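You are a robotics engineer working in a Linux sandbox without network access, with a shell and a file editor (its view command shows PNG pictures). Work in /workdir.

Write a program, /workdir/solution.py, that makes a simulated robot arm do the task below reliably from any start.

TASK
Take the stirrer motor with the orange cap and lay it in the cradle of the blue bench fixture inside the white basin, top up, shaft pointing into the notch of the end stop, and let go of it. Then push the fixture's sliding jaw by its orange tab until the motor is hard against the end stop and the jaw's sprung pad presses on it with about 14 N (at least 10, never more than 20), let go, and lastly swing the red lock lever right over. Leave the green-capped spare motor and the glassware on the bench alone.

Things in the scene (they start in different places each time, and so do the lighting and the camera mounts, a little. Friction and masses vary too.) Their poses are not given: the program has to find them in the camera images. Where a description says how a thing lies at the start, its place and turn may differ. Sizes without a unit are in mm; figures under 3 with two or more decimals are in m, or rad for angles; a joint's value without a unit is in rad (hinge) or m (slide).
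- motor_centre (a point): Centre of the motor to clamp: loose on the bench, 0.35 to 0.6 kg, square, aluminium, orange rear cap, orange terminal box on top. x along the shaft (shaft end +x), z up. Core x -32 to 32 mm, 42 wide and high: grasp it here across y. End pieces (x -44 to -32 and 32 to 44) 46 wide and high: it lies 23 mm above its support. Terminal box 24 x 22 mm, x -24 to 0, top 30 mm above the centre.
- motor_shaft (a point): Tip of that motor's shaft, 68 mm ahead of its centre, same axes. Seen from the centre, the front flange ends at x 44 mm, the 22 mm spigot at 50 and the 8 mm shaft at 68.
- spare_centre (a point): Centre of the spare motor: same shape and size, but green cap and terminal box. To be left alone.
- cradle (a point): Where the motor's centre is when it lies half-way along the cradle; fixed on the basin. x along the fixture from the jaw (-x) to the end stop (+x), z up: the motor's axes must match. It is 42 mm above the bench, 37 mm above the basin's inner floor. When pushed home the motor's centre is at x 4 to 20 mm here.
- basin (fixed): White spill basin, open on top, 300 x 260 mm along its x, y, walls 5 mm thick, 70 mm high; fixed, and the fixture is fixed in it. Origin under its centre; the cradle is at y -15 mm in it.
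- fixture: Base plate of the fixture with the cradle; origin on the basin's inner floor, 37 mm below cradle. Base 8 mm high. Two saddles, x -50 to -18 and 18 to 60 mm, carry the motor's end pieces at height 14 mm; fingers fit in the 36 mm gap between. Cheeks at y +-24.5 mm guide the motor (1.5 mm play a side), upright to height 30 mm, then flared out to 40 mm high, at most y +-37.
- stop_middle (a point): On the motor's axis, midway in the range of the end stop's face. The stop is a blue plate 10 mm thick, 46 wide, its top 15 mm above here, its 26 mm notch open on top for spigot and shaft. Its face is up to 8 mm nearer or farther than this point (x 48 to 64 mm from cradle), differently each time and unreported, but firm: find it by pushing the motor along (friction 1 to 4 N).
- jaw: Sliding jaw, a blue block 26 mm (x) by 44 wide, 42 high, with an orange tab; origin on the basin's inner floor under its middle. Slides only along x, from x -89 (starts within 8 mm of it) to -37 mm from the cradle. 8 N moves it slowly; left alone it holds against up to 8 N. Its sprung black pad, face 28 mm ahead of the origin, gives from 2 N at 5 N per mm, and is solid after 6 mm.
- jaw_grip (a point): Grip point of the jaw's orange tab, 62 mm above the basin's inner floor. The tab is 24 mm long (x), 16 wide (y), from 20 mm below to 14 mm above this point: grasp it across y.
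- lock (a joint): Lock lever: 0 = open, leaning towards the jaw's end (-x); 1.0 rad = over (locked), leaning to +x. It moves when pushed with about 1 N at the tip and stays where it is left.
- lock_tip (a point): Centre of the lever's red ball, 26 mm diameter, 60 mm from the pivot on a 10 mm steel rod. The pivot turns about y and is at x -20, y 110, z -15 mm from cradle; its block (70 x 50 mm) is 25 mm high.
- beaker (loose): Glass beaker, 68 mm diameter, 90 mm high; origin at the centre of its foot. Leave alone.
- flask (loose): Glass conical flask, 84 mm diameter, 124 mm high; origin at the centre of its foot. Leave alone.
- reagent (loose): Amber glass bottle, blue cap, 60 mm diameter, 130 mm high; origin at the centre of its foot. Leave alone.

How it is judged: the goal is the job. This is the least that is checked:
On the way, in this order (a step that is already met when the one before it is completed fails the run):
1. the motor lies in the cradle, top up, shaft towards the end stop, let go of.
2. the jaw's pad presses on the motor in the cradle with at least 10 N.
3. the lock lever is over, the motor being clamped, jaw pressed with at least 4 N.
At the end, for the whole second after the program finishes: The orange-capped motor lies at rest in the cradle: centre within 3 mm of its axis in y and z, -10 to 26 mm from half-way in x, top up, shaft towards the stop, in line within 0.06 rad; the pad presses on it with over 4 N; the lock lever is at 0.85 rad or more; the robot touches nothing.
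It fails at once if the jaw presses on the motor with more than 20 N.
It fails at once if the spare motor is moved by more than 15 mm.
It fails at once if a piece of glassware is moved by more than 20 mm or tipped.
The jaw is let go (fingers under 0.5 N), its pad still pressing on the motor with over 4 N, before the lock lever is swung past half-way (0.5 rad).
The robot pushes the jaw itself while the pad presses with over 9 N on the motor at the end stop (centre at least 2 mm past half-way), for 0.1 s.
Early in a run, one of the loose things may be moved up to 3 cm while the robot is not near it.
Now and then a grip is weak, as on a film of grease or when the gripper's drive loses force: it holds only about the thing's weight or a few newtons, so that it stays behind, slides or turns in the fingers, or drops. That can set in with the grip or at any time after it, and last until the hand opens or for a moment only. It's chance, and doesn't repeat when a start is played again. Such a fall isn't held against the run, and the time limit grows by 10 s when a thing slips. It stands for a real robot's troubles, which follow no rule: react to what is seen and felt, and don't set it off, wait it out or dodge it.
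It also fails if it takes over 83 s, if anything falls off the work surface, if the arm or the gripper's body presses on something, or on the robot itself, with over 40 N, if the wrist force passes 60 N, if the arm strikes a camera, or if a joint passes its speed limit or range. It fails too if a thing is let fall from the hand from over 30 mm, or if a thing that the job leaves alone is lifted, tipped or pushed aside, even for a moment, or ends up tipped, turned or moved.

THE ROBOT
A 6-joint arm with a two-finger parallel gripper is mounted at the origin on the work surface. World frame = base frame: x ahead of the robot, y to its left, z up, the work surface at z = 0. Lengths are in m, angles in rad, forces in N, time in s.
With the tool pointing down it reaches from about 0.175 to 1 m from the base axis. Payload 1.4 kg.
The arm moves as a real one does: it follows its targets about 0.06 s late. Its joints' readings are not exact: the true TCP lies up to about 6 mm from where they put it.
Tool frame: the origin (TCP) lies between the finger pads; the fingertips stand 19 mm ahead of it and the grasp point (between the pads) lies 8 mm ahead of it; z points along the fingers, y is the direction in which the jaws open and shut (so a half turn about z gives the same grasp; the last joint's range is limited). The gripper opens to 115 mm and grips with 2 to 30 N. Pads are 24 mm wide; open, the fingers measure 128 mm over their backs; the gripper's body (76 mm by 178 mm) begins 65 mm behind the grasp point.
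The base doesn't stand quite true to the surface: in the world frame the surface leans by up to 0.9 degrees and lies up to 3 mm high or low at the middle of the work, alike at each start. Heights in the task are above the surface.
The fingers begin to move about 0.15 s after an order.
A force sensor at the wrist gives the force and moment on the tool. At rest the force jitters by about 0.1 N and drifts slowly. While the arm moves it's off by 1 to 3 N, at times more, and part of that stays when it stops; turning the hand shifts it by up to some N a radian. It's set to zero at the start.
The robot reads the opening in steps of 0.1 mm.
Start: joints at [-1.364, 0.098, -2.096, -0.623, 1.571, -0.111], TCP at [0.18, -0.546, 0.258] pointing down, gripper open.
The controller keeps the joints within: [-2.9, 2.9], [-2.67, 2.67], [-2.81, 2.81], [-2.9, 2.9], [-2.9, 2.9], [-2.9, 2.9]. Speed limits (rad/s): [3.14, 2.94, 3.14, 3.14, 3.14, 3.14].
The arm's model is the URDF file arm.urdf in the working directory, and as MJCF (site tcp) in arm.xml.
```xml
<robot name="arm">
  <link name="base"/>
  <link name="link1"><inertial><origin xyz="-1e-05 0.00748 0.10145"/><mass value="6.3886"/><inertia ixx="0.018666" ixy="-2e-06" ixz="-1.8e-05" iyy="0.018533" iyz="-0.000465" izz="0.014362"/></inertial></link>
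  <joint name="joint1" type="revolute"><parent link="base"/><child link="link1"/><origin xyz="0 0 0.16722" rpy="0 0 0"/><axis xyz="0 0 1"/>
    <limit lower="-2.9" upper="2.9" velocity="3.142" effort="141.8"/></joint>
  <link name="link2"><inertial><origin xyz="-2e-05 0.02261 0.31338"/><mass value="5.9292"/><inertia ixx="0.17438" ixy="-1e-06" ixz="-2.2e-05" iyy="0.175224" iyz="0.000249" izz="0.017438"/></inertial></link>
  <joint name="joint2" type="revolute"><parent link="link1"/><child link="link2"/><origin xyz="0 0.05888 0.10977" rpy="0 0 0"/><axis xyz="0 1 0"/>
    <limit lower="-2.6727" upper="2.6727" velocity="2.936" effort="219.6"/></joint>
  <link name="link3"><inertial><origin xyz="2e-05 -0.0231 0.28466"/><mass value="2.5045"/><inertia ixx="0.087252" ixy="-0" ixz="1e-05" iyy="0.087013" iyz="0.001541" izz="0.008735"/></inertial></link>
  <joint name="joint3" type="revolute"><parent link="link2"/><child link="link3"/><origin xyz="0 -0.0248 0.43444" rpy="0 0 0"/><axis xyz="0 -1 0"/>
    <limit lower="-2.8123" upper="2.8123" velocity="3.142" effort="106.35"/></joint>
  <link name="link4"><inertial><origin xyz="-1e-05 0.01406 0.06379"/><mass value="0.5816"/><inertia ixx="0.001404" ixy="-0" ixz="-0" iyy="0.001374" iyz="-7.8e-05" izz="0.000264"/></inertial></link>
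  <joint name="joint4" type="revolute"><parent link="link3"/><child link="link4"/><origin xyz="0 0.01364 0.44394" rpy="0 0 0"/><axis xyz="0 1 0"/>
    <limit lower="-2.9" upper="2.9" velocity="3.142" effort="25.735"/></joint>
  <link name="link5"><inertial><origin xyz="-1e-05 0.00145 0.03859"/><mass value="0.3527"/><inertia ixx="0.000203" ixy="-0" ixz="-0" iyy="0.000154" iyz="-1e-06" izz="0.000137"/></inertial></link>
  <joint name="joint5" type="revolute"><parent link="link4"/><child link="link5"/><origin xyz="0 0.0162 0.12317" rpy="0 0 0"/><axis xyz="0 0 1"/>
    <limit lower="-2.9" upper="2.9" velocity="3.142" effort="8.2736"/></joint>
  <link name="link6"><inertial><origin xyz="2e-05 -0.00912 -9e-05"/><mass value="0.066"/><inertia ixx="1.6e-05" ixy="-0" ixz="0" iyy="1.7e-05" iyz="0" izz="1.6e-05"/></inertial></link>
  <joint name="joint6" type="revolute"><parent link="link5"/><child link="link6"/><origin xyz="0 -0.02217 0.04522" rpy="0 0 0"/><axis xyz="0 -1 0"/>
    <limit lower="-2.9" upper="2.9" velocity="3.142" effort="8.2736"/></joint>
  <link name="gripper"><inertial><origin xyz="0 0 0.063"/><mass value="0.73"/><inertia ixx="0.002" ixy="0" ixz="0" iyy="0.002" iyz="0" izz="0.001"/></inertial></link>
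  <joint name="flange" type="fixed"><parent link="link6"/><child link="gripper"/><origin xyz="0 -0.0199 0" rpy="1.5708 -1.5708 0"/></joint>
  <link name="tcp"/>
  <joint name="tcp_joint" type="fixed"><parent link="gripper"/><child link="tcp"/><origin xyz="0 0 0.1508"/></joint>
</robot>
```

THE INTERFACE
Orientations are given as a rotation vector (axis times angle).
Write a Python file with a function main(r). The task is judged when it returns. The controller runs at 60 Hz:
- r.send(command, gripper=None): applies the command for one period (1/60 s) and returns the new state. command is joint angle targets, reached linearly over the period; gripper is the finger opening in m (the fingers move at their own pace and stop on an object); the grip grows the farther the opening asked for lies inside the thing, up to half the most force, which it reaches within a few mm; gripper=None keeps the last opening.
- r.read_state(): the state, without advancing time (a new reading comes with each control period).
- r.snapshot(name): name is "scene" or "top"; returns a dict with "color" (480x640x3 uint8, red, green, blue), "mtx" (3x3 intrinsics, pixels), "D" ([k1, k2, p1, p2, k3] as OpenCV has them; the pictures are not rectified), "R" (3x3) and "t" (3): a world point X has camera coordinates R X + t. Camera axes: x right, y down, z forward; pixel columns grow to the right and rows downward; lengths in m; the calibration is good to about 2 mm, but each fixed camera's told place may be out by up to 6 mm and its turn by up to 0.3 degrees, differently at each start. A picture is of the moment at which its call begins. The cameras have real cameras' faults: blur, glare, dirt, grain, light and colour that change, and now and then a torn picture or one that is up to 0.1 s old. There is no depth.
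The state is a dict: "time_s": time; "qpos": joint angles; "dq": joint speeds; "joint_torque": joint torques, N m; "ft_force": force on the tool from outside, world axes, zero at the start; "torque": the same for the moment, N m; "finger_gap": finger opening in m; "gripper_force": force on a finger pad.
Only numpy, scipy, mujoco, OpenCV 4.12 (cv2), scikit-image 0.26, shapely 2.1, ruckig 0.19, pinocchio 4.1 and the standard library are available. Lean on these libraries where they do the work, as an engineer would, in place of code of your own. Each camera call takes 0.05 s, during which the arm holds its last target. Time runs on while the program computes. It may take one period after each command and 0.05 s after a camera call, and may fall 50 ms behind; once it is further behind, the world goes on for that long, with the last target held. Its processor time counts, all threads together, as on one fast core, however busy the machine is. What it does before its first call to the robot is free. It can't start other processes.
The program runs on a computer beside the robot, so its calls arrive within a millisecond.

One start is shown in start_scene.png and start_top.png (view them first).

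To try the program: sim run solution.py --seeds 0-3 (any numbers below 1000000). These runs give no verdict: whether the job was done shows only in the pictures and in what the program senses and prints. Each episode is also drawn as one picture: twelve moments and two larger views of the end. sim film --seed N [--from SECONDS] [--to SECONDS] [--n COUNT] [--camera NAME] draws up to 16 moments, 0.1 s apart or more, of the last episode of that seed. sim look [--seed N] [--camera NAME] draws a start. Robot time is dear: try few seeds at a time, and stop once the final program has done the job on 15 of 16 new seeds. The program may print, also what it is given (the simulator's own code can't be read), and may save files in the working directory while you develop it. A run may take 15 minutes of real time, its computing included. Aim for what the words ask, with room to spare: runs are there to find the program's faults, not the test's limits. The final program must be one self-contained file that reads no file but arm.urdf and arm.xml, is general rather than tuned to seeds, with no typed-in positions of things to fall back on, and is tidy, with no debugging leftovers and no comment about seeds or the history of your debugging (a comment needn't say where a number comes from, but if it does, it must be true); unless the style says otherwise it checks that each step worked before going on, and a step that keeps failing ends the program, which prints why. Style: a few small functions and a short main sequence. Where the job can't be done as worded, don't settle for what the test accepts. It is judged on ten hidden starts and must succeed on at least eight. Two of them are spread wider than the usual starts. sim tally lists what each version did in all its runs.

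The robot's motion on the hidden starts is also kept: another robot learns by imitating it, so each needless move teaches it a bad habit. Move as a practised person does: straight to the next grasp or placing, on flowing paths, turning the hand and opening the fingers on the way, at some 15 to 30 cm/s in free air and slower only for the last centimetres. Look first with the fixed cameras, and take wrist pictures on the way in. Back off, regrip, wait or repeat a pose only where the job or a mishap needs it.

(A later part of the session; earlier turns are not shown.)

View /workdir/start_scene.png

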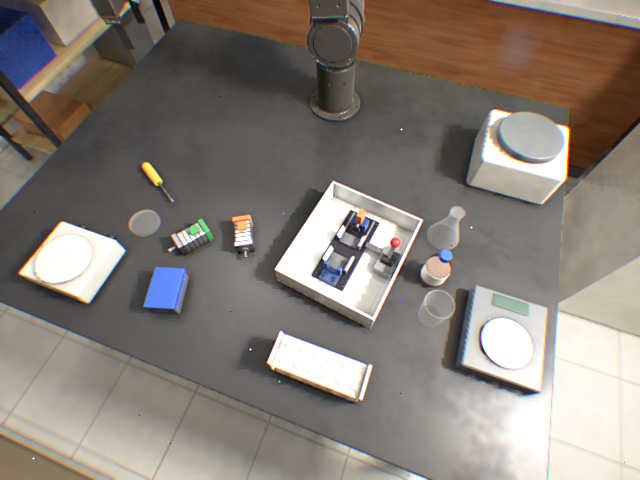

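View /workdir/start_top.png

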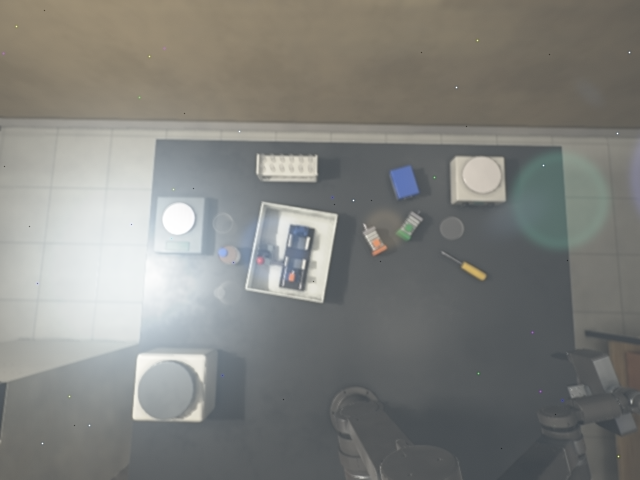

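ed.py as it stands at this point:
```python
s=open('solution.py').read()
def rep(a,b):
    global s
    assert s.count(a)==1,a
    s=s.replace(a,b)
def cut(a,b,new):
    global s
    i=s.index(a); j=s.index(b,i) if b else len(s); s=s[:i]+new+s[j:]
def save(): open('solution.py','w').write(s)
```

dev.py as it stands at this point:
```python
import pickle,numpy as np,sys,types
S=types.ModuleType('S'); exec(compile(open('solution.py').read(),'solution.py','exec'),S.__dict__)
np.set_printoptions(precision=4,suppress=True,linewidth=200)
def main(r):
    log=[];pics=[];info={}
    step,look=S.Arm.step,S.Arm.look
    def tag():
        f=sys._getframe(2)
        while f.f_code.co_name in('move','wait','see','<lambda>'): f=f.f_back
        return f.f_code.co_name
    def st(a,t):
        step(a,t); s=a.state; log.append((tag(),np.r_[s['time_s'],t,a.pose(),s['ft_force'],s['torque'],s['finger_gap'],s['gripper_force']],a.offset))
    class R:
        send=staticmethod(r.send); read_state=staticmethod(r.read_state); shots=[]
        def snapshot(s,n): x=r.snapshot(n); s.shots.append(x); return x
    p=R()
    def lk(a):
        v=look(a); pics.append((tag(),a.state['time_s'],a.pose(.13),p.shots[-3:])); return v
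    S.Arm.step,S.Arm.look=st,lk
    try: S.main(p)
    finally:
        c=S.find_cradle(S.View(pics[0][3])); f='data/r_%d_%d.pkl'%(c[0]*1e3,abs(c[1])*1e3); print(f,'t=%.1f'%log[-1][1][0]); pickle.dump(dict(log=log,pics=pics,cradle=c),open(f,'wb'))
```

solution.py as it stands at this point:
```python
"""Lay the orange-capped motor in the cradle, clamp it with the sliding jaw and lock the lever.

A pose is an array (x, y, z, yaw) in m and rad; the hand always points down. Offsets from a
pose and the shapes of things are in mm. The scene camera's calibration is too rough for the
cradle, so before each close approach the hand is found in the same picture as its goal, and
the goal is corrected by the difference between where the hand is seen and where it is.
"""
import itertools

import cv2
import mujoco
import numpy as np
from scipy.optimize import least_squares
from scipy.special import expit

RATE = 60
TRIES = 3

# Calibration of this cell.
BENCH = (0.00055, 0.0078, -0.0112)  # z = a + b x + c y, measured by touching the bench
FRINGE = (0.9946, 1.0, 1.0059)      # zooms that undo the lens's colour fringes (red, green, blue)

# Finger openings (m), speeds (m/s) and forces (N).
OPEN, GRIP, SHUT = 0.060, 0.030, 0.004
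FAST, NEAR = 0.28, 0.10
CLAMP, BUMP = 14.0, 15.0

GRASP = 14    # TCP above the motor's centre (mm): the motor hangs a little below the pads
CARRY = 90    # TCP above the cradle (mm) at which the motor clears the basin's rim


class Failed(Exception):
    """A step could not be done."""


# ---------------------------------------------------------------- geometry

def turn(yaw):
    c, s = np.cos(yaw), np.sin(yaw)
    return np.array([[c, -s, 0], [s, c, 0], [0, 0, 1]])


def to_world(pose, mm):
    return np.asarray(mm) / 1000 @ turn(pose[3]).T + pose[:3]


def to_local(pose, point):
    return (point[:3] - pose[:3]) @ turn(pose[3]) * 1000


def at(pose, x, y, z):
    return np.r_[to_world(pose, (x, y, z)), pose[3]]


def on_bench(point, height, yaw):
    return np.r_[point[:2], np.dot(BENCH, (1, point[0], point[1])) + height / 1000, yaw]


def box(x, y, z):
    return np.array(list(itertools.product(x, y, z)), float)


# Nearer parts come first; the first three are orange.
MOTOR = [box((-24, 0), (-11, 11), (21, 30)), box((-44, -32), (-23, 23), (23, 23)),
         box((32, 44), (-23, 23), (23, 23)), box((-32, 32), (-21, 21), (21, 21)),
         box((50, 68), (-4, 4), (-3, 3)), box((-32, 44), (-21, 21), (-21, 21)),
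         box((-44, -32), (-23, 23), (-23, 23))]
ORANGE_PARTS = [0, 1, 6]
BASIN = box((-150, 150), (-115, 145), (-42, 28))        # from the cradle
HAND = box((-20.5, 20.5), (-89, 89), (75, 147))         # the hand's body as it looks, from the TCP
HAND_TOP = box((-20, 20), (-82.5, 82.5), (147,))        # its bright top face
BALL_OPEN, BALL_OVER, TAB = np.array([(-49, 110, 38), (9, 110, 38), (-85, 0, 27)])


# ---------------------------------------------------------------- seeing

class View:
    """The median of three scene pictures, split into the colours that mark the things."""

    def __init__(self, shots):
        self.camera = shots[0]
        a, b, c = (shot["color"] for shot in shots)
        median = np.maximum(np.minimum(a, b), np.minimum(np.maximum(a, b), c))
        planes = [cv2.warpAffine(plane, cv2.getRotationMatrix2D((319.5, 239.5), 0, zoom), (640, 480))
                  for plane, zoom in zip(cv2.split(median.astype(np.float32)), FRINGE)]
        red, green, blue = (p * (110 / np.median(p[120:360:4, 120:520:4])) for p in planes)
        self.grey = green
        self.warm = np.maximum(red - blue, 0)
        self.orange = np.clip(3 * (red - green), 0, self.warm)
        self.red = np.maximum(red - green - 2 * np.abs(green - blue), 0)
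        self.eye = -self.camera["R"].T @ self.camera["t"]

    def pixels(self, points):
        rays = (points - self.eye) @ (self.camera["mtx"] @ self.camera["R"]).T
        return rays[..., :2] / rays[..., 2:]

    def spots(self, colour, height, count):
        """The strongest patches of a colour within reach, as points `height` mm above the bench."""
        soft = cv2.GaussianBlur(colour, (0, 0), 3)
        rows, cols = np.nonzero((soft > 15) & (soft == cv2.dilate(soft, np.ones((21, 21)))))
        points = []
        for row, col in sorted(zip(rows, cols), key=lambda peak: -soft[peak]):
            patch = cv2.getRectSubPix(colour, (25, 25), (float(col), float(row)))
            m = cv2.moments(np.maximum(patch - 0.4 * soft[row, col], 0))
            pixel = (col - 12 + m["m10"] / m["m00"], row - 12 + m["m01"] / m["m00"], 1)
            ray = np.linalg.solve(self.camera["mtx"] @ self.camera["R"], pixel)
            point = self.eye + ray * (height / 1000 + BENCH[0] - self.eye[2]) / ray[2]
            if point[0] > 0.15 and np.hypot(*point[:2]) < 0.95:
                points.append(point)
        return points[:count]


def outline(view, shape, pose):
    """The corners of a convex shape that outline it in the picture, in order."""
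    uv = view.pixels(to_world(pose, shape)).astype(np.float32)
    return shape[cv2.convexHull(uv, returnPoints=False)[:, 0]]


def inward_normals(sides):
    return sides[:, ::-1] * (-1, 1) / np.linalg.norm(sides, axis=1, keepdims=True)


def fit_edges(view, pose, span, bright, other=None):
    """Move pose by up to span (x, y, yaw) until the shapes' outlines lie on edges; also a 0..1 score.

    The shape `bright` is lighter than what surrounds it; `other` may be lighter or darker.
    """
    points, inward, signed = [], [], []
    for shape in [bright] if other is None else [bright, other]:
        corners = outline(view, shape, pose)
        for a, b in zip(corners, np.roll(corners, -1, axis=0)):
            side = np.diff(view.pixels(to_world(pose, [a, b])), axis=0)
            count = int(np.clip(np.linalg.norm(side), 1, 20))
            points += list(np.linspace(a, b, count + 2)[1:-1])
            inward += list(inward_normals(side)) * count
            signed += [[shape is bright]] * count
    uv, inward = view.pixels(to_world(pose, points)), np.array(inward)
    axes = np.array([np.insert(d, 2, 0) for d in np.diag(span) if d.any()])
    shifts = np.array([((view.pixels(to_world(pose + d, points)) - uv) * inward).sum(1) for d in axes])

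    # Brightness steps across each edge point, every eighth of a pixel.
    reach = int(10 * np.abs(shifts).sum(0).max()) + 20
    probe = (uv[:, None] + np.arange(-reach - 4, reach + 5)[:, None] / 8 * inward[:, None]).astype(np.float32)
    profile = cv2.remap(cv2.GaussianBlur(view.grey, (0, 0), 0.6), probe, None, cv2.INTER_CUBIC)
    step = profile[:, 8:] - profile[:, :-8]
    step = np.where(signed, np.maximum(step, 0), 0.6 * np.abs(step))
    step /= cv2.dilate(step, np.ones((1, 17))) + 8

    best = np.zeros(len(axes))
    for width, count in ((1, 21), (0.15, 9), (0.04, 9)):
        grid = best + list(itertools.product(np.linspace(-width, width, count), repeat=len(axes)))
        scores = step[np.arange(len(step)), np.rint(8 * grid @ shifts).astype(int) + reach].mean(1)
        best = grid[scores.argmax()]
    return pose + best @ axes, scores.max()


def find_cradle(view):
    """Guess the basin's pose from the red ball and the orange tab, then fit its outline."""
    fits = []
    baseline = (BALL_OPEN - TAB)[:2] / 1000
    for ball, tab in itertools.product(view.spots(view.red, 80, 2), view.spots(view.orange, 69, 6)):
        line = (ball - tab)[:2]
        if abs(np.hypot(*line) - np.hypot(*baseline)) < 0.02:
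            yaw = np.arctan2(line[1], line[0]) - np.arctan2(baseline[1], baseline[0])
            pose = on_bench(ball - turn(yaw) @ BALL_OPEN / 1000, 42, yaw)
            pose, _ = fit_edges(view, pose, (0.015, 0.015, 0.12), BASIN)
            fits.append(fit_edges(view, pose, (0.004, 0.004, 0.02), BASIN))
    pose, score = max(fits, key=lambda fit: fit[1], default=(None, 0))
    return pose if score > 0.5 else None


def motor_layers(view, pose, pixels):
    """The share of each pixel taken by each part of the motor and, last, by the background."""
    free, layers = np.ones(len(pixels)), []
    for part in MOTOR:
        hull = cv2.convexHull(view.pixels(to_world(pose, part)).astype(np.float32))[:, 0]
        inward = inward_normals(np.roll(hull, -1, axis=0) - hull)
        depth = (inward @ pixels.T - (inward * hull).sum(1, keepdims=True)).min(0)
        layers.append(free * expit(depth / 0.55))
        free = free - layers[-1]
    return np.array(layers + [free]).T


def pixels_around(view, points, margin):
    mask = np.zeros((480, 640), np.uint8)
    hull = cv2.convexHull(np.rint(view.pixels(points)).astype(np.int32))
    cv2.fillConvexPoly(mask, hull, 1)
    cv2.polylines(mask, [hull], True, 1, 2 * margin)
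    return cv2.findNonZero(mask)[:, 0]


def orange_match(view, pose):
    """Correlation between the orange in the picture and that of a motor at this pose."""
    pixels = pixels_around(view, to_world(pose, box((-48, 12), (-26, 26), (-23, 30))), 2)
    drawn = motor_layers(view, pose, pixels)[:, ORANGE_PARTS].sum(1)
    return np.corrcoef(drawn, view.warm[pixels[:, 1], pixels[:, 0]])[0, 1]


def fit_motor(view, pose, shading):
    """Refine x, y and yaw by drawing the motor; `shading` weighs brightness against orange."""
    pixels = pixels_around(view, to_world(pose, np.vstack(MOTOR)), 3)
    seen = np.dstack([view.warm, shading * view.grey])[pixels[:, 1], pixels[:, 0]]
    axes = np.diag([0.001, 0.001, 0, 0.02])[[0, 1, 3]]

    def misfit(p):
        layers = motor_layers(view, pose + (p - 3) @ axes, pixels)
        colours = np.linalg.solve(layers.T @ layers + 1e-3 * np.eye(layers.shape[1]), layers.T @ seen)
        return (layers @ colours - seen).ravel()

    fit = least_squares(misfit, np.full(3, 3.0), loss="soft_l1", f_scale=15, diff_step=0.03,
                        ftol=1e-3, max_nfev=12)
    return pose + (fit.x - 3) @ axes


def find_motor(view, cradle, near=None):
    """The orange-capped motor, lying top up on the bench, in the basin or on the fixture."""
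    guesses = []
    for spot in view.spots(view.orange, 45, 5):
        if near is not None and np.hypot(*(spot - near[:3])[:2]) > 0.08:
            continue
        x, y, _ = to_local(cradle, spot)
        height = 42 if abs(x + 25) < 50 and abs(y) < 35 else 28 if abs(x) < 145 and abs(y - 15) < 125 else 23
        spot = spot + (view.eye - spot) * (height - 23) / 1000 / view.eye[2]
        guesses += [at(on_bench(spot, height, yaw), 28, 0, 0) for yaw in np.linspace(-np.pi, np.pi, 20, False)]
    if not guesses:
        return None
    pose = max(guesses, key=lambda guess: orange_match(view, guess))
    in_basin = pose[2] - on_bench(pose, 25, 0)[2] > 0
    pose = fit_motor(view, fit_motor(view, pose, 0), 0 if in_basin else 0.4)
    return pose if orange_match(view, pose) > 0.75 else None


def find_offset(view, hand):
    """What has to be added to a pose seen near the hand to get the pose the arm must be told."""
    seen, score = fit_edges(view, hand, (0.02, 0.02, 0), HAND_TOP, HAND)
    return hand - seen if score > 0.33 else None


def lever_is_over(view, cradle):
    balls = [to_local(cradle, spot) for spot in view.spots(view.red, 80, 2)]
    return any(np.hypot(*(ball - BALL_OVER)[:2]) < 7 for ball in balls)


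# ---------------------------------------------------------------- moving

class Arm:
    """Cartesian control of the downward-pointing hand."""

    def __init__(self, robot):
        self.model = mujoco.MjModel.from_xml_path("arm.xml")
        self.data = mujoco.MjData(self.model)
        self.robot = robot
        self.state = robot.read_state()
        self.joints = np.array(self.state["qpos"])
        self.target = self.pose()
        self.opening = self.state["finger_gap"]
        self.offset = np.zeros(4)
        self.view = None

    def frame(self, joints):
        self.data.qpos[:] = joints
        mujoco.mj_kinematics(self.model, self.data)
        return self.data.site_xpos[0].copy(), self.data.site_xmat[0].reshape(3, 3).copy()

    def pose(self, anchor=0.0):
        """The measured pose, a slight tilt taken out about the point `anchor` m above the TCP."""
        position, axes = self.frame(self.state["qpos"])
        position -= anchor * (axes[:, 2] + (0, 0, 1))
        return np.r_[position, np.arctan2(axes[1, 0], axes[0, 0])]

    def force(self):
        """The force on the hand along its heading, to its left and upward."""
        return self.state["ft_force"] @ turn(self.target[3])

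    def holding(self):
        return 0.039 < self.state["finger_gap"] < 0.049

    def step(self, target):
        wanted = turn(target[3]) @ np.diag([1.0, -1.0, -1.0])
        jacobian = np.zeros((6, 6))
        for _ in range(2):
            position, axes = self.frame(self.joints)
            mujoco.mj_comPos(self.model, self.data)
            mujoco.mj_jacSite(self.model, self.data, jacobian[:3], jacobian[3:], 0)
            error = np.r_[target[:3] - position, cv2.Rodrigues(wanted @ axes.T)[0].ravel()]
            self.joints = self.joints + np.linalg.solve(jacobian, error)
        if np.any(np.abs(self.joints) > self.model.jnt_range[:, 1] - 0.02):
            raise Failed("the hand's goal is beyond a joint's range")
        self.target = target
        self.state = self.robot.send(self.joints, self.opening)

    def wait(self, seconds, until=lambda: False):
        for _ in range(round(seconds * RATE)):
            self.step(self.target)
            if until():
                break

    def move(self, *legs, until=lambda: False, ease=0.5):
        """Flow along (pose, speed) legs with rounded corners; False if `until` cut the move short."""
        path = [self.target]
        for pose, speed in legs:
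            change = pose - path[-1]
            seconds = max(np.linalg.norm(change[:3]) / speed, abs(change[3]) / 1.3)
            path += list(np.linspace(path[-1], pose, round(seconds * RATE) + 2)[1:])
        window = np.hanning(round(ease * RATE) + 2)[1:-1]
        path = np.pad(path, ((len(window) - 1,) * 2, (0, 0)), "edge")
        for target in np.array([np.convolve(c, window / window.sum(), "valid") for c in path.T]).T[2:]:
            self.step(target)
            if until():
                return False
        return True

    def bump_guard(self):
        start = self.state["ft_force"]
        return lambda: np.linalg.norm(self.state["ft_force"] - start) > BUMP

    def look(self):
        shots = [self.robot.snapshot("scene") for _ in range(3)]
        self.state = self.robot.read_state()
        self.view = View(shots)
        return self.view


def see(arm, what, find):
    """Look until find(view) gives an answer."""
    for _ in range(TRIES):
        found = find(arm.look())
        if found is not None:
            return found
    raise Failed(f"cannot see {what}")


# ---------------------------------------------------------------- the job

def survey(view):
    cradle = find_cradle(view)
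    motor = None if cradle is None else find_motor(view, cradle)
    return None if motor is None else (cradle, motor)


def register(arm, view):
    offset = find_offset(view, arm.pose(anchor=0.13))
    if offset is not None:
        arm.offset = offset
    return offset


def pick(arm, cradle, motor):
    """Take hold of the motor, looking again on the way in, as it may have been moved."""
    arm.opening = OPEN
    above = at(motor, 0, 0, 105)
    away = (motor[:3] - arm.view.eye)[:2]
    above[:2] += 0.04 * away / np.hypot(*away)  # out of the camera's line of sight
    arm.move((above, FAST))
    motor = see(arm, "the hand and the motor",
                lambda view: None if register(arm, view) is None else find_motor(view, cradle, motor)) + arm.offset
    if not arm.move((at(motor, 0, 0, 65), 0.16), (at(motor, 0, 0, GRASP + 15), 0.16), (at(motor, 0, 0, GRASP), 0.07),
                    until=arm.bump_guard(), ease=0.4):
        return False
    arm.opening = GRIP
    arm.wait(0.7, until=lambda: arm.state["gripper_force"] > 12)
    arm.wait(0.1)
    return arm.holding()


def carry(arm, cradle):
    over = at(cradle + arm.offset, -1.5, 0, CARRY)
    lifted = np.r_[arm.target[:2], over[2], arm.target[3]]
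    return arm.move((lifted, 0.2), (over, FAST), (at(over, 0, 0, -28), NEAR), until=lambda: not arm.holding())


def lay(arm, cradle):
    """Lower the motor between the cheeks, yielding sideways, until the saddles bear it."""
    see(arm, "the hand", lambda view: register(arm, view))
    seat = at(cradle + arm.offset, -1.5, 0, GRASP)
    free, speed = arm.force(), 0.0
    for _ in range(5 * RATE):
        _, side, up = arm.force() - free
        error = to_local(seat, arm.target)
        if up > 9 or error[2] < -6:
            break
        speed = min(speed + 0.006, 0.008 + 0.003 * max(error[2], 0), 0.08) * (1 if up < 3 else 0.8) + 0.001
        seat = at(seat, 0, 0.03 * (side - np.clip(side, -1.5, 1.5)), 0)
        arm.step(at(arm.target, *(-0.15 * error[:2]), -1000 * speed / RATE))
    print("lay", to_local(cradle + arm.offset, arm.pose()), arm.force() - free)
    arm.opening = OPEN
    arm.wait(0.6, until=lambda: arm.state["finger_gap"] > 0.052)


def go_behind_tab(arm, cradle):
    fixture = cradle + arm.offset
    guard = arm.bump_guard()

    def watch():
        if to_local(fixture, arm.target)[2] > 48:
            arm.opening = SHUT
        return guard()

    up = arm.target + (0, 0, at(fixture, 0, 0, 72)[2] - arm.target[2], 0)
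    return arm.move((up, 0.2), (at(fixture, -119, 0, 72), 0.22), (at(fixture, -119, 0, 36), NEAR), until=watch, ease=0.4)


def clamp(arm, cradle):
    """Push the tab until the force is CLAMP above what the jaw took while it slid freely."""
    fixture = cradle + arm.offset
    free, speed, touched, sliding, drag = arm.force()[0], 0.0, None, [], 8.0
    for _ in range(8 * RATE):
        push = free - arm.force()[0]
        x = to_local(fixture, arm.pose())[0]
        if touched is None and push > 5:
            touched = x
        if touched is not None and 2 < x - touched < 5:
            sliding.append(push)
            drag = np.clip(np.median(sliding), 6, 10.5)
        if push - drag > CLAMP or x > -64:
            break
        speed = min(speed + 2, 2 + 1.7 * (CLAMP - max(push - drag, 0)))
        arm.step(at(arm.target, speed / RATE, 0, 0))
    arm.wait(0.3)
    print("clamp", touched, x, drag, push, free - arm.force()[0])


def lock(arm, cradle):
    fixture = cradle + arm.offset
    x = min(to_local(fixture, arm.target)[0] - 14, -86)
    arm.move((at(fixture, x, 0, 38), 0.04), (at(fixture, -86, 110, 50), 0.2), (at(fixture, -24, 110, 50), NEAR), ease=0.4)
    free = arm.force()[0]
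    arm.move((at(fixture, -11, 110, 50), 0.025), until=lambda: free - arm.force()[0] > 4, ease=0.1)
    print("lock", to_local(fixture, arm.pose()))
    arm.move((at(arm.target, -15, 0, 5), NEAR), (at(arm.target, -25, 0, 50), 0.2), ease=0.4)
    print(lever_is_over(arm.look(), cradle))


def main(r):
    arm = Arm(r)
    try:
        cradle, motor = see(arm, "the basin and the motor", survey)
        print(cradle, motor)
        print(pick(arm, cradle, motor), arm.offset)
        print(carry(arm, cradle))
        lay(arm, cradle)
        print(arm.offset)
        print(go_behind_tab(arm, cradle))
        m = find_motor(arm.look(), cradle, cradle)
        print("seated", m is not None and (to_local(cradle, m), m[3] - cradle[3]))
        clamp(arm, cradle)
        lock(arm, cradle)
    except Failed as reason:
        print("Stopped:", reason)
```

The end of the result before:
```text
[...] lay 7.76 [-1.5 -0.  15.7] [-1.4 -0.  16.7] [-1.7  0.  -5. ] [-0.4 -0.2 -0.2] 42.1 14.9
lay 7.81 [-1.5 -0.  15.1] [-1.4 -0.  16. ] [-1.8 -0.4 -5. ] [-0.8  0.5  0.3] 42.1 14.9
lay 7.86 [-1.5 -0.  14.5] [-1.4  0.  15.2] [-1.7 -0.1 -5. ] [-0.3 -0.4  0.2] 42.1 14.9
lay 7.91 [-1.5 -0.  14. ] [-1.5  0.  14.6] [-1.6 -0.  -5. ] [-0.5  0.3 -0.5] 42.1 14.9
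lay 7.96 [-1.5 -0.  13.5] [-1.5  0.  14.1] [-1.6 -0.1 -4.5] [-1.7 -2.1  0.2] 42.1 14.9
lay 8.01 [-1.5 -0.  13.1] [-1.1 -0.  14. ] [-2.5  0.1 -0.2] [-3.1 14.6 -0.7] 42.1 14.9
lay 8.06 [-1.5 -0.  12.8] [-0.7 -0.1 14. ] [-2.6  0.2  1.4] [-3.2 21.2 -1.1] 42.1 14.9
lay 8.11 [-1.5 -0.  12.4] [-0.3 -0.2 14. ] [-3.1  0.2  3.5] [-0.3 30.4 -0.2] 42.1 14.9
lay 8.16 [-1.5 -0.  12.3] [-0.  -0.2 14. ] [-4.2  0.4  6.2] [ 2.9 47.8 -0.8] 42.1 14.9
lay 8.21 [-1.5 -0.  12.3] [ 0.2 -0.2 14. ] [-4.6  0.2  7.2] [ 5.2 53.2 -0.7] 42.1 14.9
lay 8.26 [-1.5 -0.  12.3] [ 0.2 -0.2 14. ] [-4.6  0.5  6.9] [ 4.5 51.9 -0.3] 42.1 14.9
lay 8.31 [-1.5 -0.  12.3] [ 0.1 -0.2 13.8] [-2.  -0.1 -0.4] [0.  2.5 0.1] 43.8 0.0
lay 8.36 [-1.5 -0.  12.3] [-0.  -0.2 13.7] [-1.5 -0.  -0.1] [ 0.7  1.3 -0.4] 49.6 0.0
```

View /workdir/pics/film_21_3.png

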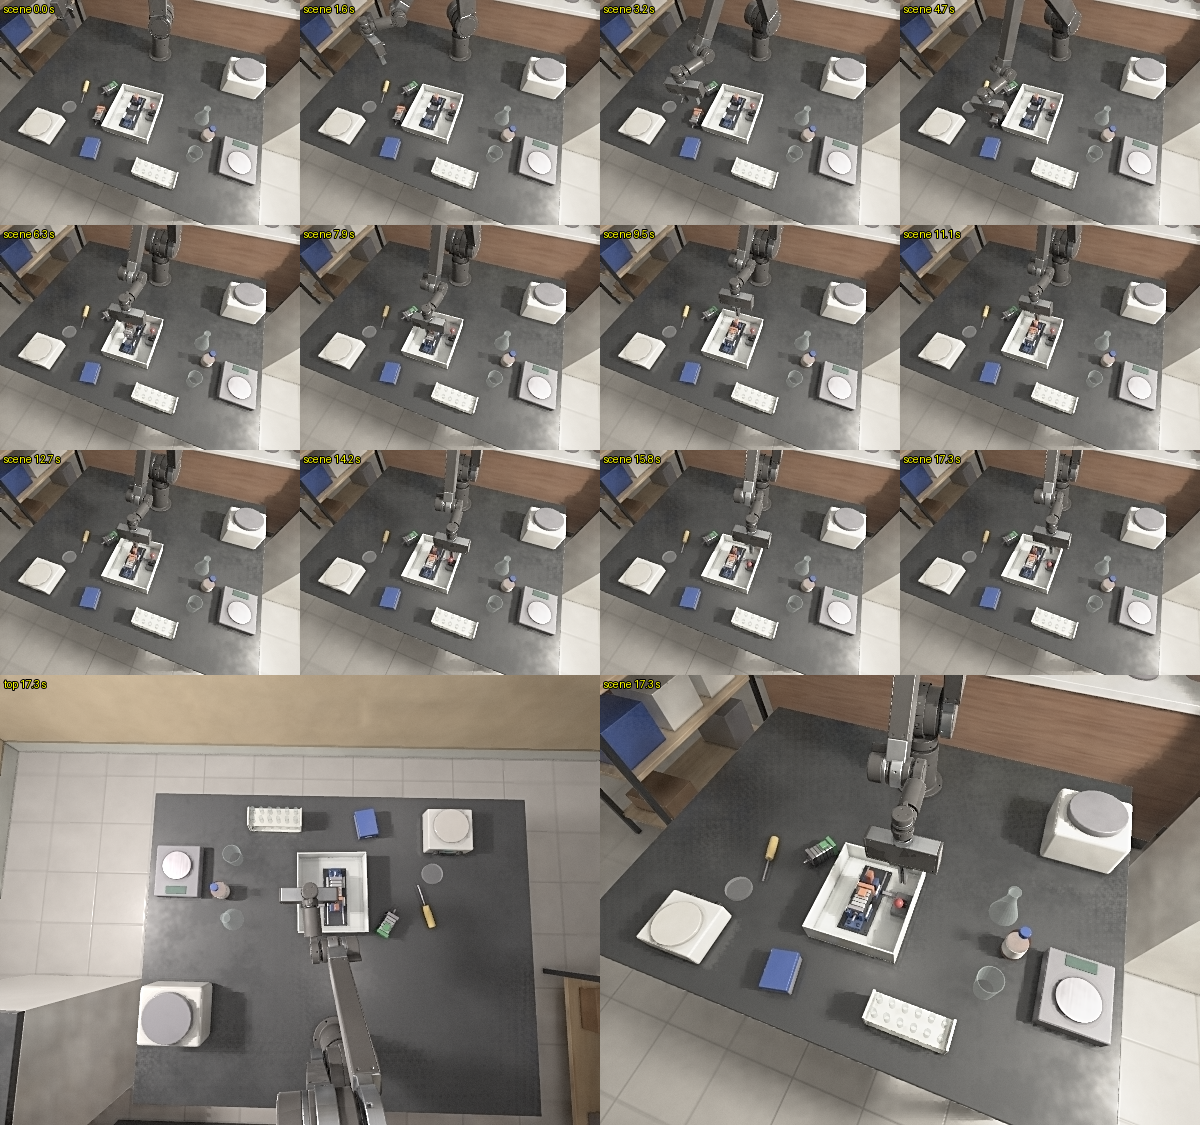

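```bash
cd /workdir; python - <<'E'
from ed import *
rep("def find_motor(view, cradle, near=None):","def find_motor(view, cradle):")
rep("""        if near is not None and np.hypot(*(spot - near[:3])[:2]) > 0.08:
            continue
""","")
rep("    guesses = []\n","    guesses = [cradle]\n")
rep("""    if not guesses:
        return None
""","")
cut("def find_offset","# ---------------------------------------------------------------- moving",'''def in_cradle(motor, cradle, x_min=-10):
    x, y, _ = to_local(cradle, motor)
    return x_min < x < 24 and abs(y) < 5 and abs(np.sin((motor[3] - cradle[3]) / 2)) < 0.05


def sees_motor_in_cradle(view, cradle, x, x_min=-10):
    """Whether the motor lies in the cradle, where it is expected about x mm along."""
    motor = fit_motor(view, at(cradle, x, 0, 0), 0)
    print("seen", x, to_local(cradle, motor), motor[3] - cradle[3], orange_match(view, motor))
    return orange_match(view, motor) > 0.75 and in_cradle(motor, cradle, x_min)


def sees_lever_over(view, cradle):
    balls = [to_local(cradle, spot) for spot in view.spots(view.red, 80, 2)]
    print("balls", balls)
    return any(np.hypot(*(ball - BALL_OVER)[:2]) < 7 for ball in balls)


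''')
cut("    def bump_guard","",'''    def rise(self, height):
        """A leg straight up to a height, or none if the hand is there already."""
        return [(np.r_[self.target[:2], height, self.target[3]], LIFT)] if self.target[2] < height else []

    def bump_guard(self):
        start = self.state["ft_force"]
        return lambda: np.linalg.norm(self.state["ft_force"] - start) > BUMP

    def look(self):
        shots = [self.robot.snapshot("scene") for _ in range(3)]
        self.state = self.robot.read_state()
        self.view = View(shots)
        return self.view

    def register(self):
        """Look for the hand and update `offset`, which turns a seen pose into one for the arm."""
        view, hand = self.look(), self.pose(anchor=0.13)
        seen, score = fit_edges(view, hand, (0.02, 0.02, 0), HAND_TOP, HAND)
        if score > 0.33:
            self.offset = hand - seen
        print("register", (hand - seen)[:2] * 1000, score)
        return score > 0.33


# ---------------------------------------------------------------- the job

def survey(arm):
    for _ in range(TRIES):
        cradle = find_cradle(arm.look())
        motor = None if cradle is None else find_motor(arm.view, cradle)
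        if motor is not None:
            return cradle, motor
    raise Failed("cannot find the basin and the motor")


def sight_motor(arm, cradle, guess):
    """Pause short of the motor, clear of the camera's line of sight, and see where it lies now."""
    arm.opening = OPEN
    away = (guess[:3] - arm.view.eye)[:2]
    for distance in (0.055, 0.11, 0.17):
        lookout = at(guess, 0, 0, 115) + np.r_[distance * away / np.hypot(*away), 0, 0]
        arm.move(*arm.rise(at(cradle, 0, 0, 72)[2]), (lookout, FAST))
        motor = find_motor(arm.view, cradle) if arm.register() else None
        if motor is not None:
            return motor
    raise Failed("cannot see the hand and the motor lying top up")


def grasp(arm, motor):
    grip = at(motor + arm.offset, 0, 0, GRASP)
    if not arm.move((at(grip, 0, 0, 70), LIFT), (at(grip, 0, 0, 15), LIFT), (grip, 0.07),
                    until=arm.bump_guard(), ease=0.4):
        return False
    arm.opening = GRIP
    arm.wait(0.7, until=lambda: arm.state["gripper_force"] > 12)
    arm.wait(0.1)
    return arm.holding() and arm.state["gripper_force"] > 8


def carry(arm, cradle):
    over = at(cradle + arm.offset, LAY_X, 0, CARRY)
    return arm.move(*arm.rise(over[2]), (over, FAST), (at(over, 0, 0, -28), NEAR),
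                    until=lambda: not arm.holding())


def lay(arm, cradle):
    """Lower the motor between the cheeks, yielding to them, and let go once it is borne."""
    arm.register()
    seat = at(cradle + arm.offset, LAY_X, 0, GRASP)
    free, speed, borne = arm.force(), 0.0, 0
    for _ in range(6 * RATE):
        _, side, up = arm.force() - free
        x, y, height = to_local(seat, arm.target)
        borne = borne + 1 if up > 6.5 and (abs(side) < 3 or height < 1) else 0
        if borne > (2 if height < 2 else 15) or height < -6 or not arm.holding():
            break
        speed = min(speed + 5, 70, (10 + 1.4 * max(height, 0)) * max(1 - up / 11, -0.3))
        give = 2.5 * (side - np.clip(side, -1.2, 1.2)) / RATE
        arm.step(at(arm.target, -0.08 * x, give - 0.08 * y, -speed / RATE))
        seat = at(seat, 0, give, 0)
    print("lay", to_local(cradle + arm.offset, arm.pose()), arm.force() - free)
    held, arm.opening = arm.holding(), OPEN
    arm.wait(0.6, until=lambda: arm.state["finger_gap"] > 0.052)
    return held


def go_behind_tab(arm, cradle):
    """Pass over the motor and the tab, shutting the fingers on the way, and come down behind it."""
    behind = at(cradle + arm.offset, -118, 0, 36)
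    bumped = arm.bump_guard()

    def watch():
        if to_local(behind, arm.target)[2] > 12:
            arm.opening = SHUT
        return bumped()

    over = at(behind, 0, 0, 36)
    return arm.move(*arm.rise(over[2]), (over, 0.22), (behind, NEAR), until=watch, ease=0.4)


def load(arm, cradle, motor):
    """Get the motor into the cradle, picking it up afresh after a slip; ends behind the tab."""
    for _ in range(TRIES + 1):
        motor = sight_motor(arm, cradle, motor)
        print("motor", motor, to_local(cradle, motor))
        if in_cradle(motor, cradle) or (grasp(arm, motor) and carry(arm, cradle) and lay(arm, cradle)):
            if go_behind_tab(arm, cradle) and sees_motor_in_cradle(arm.look(), cradle, LAY_X):
                return
        print("The motor is not in the cradle yet; going for it again.")
        motor = on_bench(arm.target, 23, arm.target[3])
        arm.opening = OPEN
        arm.wait(0.4)
    raise Failed("could not lay the motor in the cradle")


def push_jaw(arm, fixture):
    """Push the tab until the force is CLAMP above the jaw's own friction, felt while it slides free."""
    free, speed, touched, sliding, friction = arm.force(), 0.0, None, [], 8.0
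    for _ in range(8 * RATE):
        back, _, up = arm.force() - free
        x = to_local(fixture, arm.pose())[0]
        if touched is None and -back > 5:
            touched = x
        if touched is not None and 1.5 < x - touched < 5:
            sliding.append(-back - JAW_DAMPING * speed)
            friction = np.clip(np.median(sliding), 6.5, 9.5)
        pad = max(-back - friction, 0)
        if pad > CLAMP or x > -64:
            break
        speed = min(speed + 2, 2 + 1.7 * (CLAMP - pad))
        arm.step(at(arm.target, speed / RATE, 0, 0.25 * up / RATE))
    print("clamp", touched, x, friction, arm.force() - free)
    return pad > CLAMP


def clamp(arm, cradle):
    fixture = cradle + arm.offset
    for _ in range(TRIES):
        pressed = push_jaw(arm, fixture)
        arm.wait(0.1)
        motor_x = to_local(fixture, arm.pose())[0] + FINGERS_TO_MOTOR
        if pressed and sees_motor_in_cradle(arm.look(), cradle, motor_x, x_min=1):
            return
        arm.move((at(arm.target, -12, 0, 0), 0.04), ease=0.2)
        if not go_behind_tab(arm, cradle):
            break
    raise Failed("could not clamp the motor against the end stop")


def lock(arm, cradle):
    """Ease off the tab, sweep the ball over to its stop with the shut fingers and withdraw."""
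    fixture = cradle + arm.offset
    ready = at(fixture, -86, 110, 50)
    way = [(at(arm.target, -13, 0, 0), 0.04), (ready, LIFT)]
    for _ in range(TRIES):
        pushes = []

        def at_stop():
            pushes.append(-arm.force()[0])
            return to_local(fixture, arm.target)[0] > -22 and pushes[-1] - np.median(pushes[-20:]) > 3

        arm.move(*way, (at(ready, 62, 0, 0), NEAR), (at(ready, 77, 0, 0), 0.02), until=at_stop, ease=0.4)
        print("lock", to_local(fixture, arm.pose()))
        arm.move((at(arm.target, -12, 0, 3), NEAR), (at(arm.target, -25, 0, 45), LIFT), ease=0.3)
        if sees_lever_over(arm.look(), cradle):
            return
        way = [(at(ready, 0, 0, 45), LIFT), (ready, NEAR)]
    raise Failed("could not swing the lock lever over")


def main(r):
    arm = Arm(r)
    try:
        cradle, motor = survey(arm)
        load(arm, cradle, motor)
        clamp(arm, cradle)
        lock(arm, cradle)
        print("Done: the motor is clamped and the lever is over.")
    except Failed as reason:
        print("Stopped:", reason)
''')
rep("FAST, NEAR = 0.28, 0.10","FAST, LIFT, NEAR = 0.28, 0.19, 0.10")
rep("CARRY = 90 ","""LAY_X = -1.5  # where along the cradle the motor clears both the pad and the end stop (mm)
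FINGERS_TO_MOTOR = 93  # from the TCP behind the tab to the clamped motor's centre (mm)
JAW_DAMPING = 0.06  # N per mm/s, measured by pushing the jaw at two speeds
CARRY = 90 """)
save()
E
sim run dev.py --seeds 9,20-26 2>&1 | grep -v drawn
```

```text
seed 9: ran (18.11 s, 0.31 s of it while the program computed)
  peaks (forces smoothed over 0.04 s; joint_speed as a share of its limit): {'wrist_N': 26.14, 'joint_speed': 0.28}
  printed:
    register [ 0.35 -8.95] 0.5585829
    motor [ 0.5735 -0.2353  0.0307  0.6683] [ -68.9211 -358.553   -15.1573]
    register [ 3.45 -5.25] 0.5397005
    lay [-0.5898 -2.0161 14.6627] [-1.2953  0.7477  7.6254]
    seen -1.5 [-1.9705  0.3407  0.    ] 0.032239196226608285 0.8801868967559463
    clamp -104.51115686142448 -75.74034849614813 8.075484789203582 [-22.1132  -1.3159  13.5831]
    seen 17.31895239661118 [18.9553 -0.0918  0.    ] 0.003176950392623959 0.8395766714448956
    lock [-14.8543 110.0577  49.8125]
    balls [array([  7.1315, 109.8395,  34.7209]), array([ -7.9199, 345.0094,  34.7209])]
    Done: the motor is clamped and the lever is over.
    data/r_603_128.pkl t=16.6
seed 20: ran (17.37 s, 0.18 s of it while the program computed)
  peaks (forces smoothed over 0.04 s; joint_speed as a share of its limit): {'wrist_N': 26.52, 'joint_speed': 0.32}
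  printed:
    register [2.35 0.35] 0.52353376
    motor [ 0.4115 -0.1452  0.0283  0.4578] [-134.2579 -287.3843  -16.8851]
    register [0.55 0.55] 0.5525915
    lay [-0.6013 -0.0118 14.7704] [-1.987  -1.9658  7.2963]
    seen -1.5 [-5.2197  0.6097  0.    ] -0.01501374588575044 0.9454634215879697
    clamp -112.17607463103748 -87.98417936496251 7.645670031370479 [-21.7036   0.1811  10.9176]
    seen 5.075357133782248 [6.2555 0.9756 0.    ] 0.0019952889051767643 0.8917185527882084
    lock [-14.9954 109.914   49.6704]
    balls [array([  7.1211, 111.0257,  35.3533])]
    Done: the motor is clamped and the lever is over.
    data/r_544_142.pkl t=15.9
seed 21: ran (18.23 s, 0.32 s of it while the program computed)
  peaks (forces smoothed over 0.04 s; joint_speed as a share of its limit): {'wrist_N': 26.22, 'joint_speed': 0.19}
  printed:
    register [ 2.75 -1.45] 0.41122395
    motor [ 0.6008 -0.1208  0.0294 -0.0195] [ 103.0553 -307.9419  -15.1515]
    register [ 4.2  -1.65] 0.5337364
    lay [-0.8724 -0.3291 14.8429] [-2.3684 -3.0237  7.4237]
    seen -1.5 [-2.7243  0.8562  0.    ] 0.013828034337565243 0.9060039373983166
    clamp -106.5738414202979 -86.60074583718384 7.42038668649168 [-21.4642  -0.0289   8.1378]
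    seen 6.397869337294239 [7.1066 0.3975 0.    ] -0.0025696580173984462 0.8991573722678984
    lock [-15.709  109.8925  49.6829]
    balls [array([  4.4498, 113.4177,  35.9992]), array([-20.4908,   5.2433,  35.9992])]
    Done: the motor is clamped and the lever is over.
    data/r_550_199.pkl t=16.7
seed 22: ran (17.72 s, 0.31 s of it while the program computed)
  peaks (forces smoothed over 0.04 s; joint_speed as a share of its limit): {'wrist_N': 25.85, 'joint_speed': 0.44}
  printed:
    register [ 4.2  -7.05] 0.48426574
    motor [ 0.5265 -0.0885  0.0287  0.8663] [ -90.3862 -230.1739  -16.8613]
    register [ 5.45 -6.4 ] 0.5411574
    lay [-0.3368  0.0524 14.9995] [-2.1094  0.1142  8.6967]
    seen -1.5 [-2.8453  0.9942  0.    ] 0.0022286848827521785 0.9607161609514507
    clamp -109.19701110001307 -82.26742926459 8.042497256690346 [-22.1747  -1.8001  13.9953]
    seen 10.719850570813094 [10.5126  1.1714  0.    ] 0.002382172910657926 0.9200924699053643
    lock [-13.0541 109.9153  49.7317]
    balls [array([  7.4001, 109.9321,  34.9392])]
    Done: the motor is clamped and the lever is over.
    data/r_603_146.pkl t=16.2
seed 23: ran (17.69 s, 0.34 s of it while the program computed)
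  peaks (forces smoothed over 0.04 s; joint_speed as a share of its limit): {'wrist_N': 26.74, 'joint_speed': 0.24}
  printed:
    register [ 3.05 -6.55] 0.55808324
    motor [ 0.5622 -0.1028  0.0289  0.0369] [  65.0785 -199.6866  -16.6005]
    register [ 3.3 -6. ] 0.5732013
    lay [-0.5089  0.226  14.5985] [-1.2144 -0.0627  7.805 ]
    seen -1.5 [-2.2311  0.7831  0.    ] 0.0011748381561902665 0.9498331841893546
    clamp -109.09647452789228 -80.78872413002478 8.338948518136133 [-22.3616  -0.5185  12.7696]
    seen 12.232760466506079 [11.9728  0.5601  0.    ] -0.009512296071993026 0.9084246180338977
    lock [-13.7007 109.9487  49.8226]
    balls [array([  6.5914, 111.3788,  35.0699]), array([-11.0122,   6.1553,  35.0699])]
    Done: the motor is clamped and the lever is over.
    data/r_529_104.pkl t=16.1
seed 24: ran (17.87 s, 0.29 s of it while the program computed)
  peaks (forces smoothed over 0.04 s; joint_speed as a share of its limit): {'wrist_N': 27.03, 'joint_speed': 0.18}
  printed:
    register [-0.55 -8.  ] 0.45990542
    motor [ 0.5641 -0.1314  0.0291 -0.1243] [  71.5157 -340.2907  -14.9391]
    register [ 0.75 -3.85] 0.5768894
    lay [-0.0041  0.4081 22.9555] [-1.5553 -0.5122 10.4445]
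    seen -1.5 [-0.9976  0.7272  0.    ] -0.012100106363040635 0.922285197888137
    clamp -104.87293330450923 -87.35099780221839 8.240587156914234 [-22.3484   0.9721   7.2887]
    seen 5.667743655799157 [6.1912 0.4251 0.    ] -0.03789339794812151 0.8892704792123204
    lock [-13.252  109.9018  49.6535]
    balls [array([  8.5567, 110.241 ,  36.4777]), array([-33.1663,   2.4844,  36.4777])]
    Done: the motor is clamped and the lever is over.
    data/r_492_208.pkl t=16.4
seed 25: ran (18.62 s, 0.31 s of it while the program computed)
  peaks (forces smoothed over 0.04 s; joint_speed as a share of its limit): {'wrist_N': 26.18, 'joint_speed': 0.3}
  printed:
    register [ 2.55 -2.9 ] 0.50780827
    motor [ 0.5997 -0.125   0.0295  0.3956] [ 126.4016 -245.6907  -15.4092]
    register [2.55 0.  ] 0.64536774
    lay [-0.4974  0.1919 14.5709] [-1.18    0.0017  7.5633]
    seen -1.5 [-1.0751  1.8172  0.    ] 0.002959128602454335 0.9560411039959186
    clamp -110.37839494705774 -75.57487462618279 7.970563562292355 [-22.0688   1.0628   7.4391]
    seen 17.426243857558305 [18.581   1.4403  0.    ] 0.00023932532673322932 0.8728298316642928
    lock [-13.717  109.8996  49.8028]
    balls [array([  9.407 , 110.9625,  35.6183]), array([-19.9544,   7.1491,  35.6183])]
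    Done: the motor is clamped and the lever is over.
    data/r_487_127.pkl t=17.1
seed 26: ran (17.65 s, 0.28 s of it while the program computed)
  peaks (forces smoothed over 0.04 s; joint_speed as a share of its limit): {'wrist_N': 26.45, 'joint_speed': 0.22}
  printed:
    register [ -6.4  -11.65] 0.431682
    motor [ 0.4014 -0.2637  0.0293 -0.244 ] [-151.3642 -302.4422  -16.7839]
    register [-2.75 -8.75] 0.5442609
    lay [-0.6219 -1.2773 13.8893] [-2.3871  0.3548  8.4838]
    seen -1.5 [-0.3725  0.3635  0.    ] 0.0071047447845371675 0.9588061433124923
    clamp -109.98960231700691 -79.80548773695446 8.014590023378428 [-22.0924  -3.3743  10.6014]
    seen 13.219162798342595 [14.3865  0.3244  0.    ] 0.0032698338033902846 0.8766660993666773
    lock [-13.136  110.0723  49.7403]
    balls [array([  8.1531, 109.8951,  34.4571])]
    Done: the motor is clamped and the lever is over.
    data/r_525_50.pkl t=16.1
8 run
```

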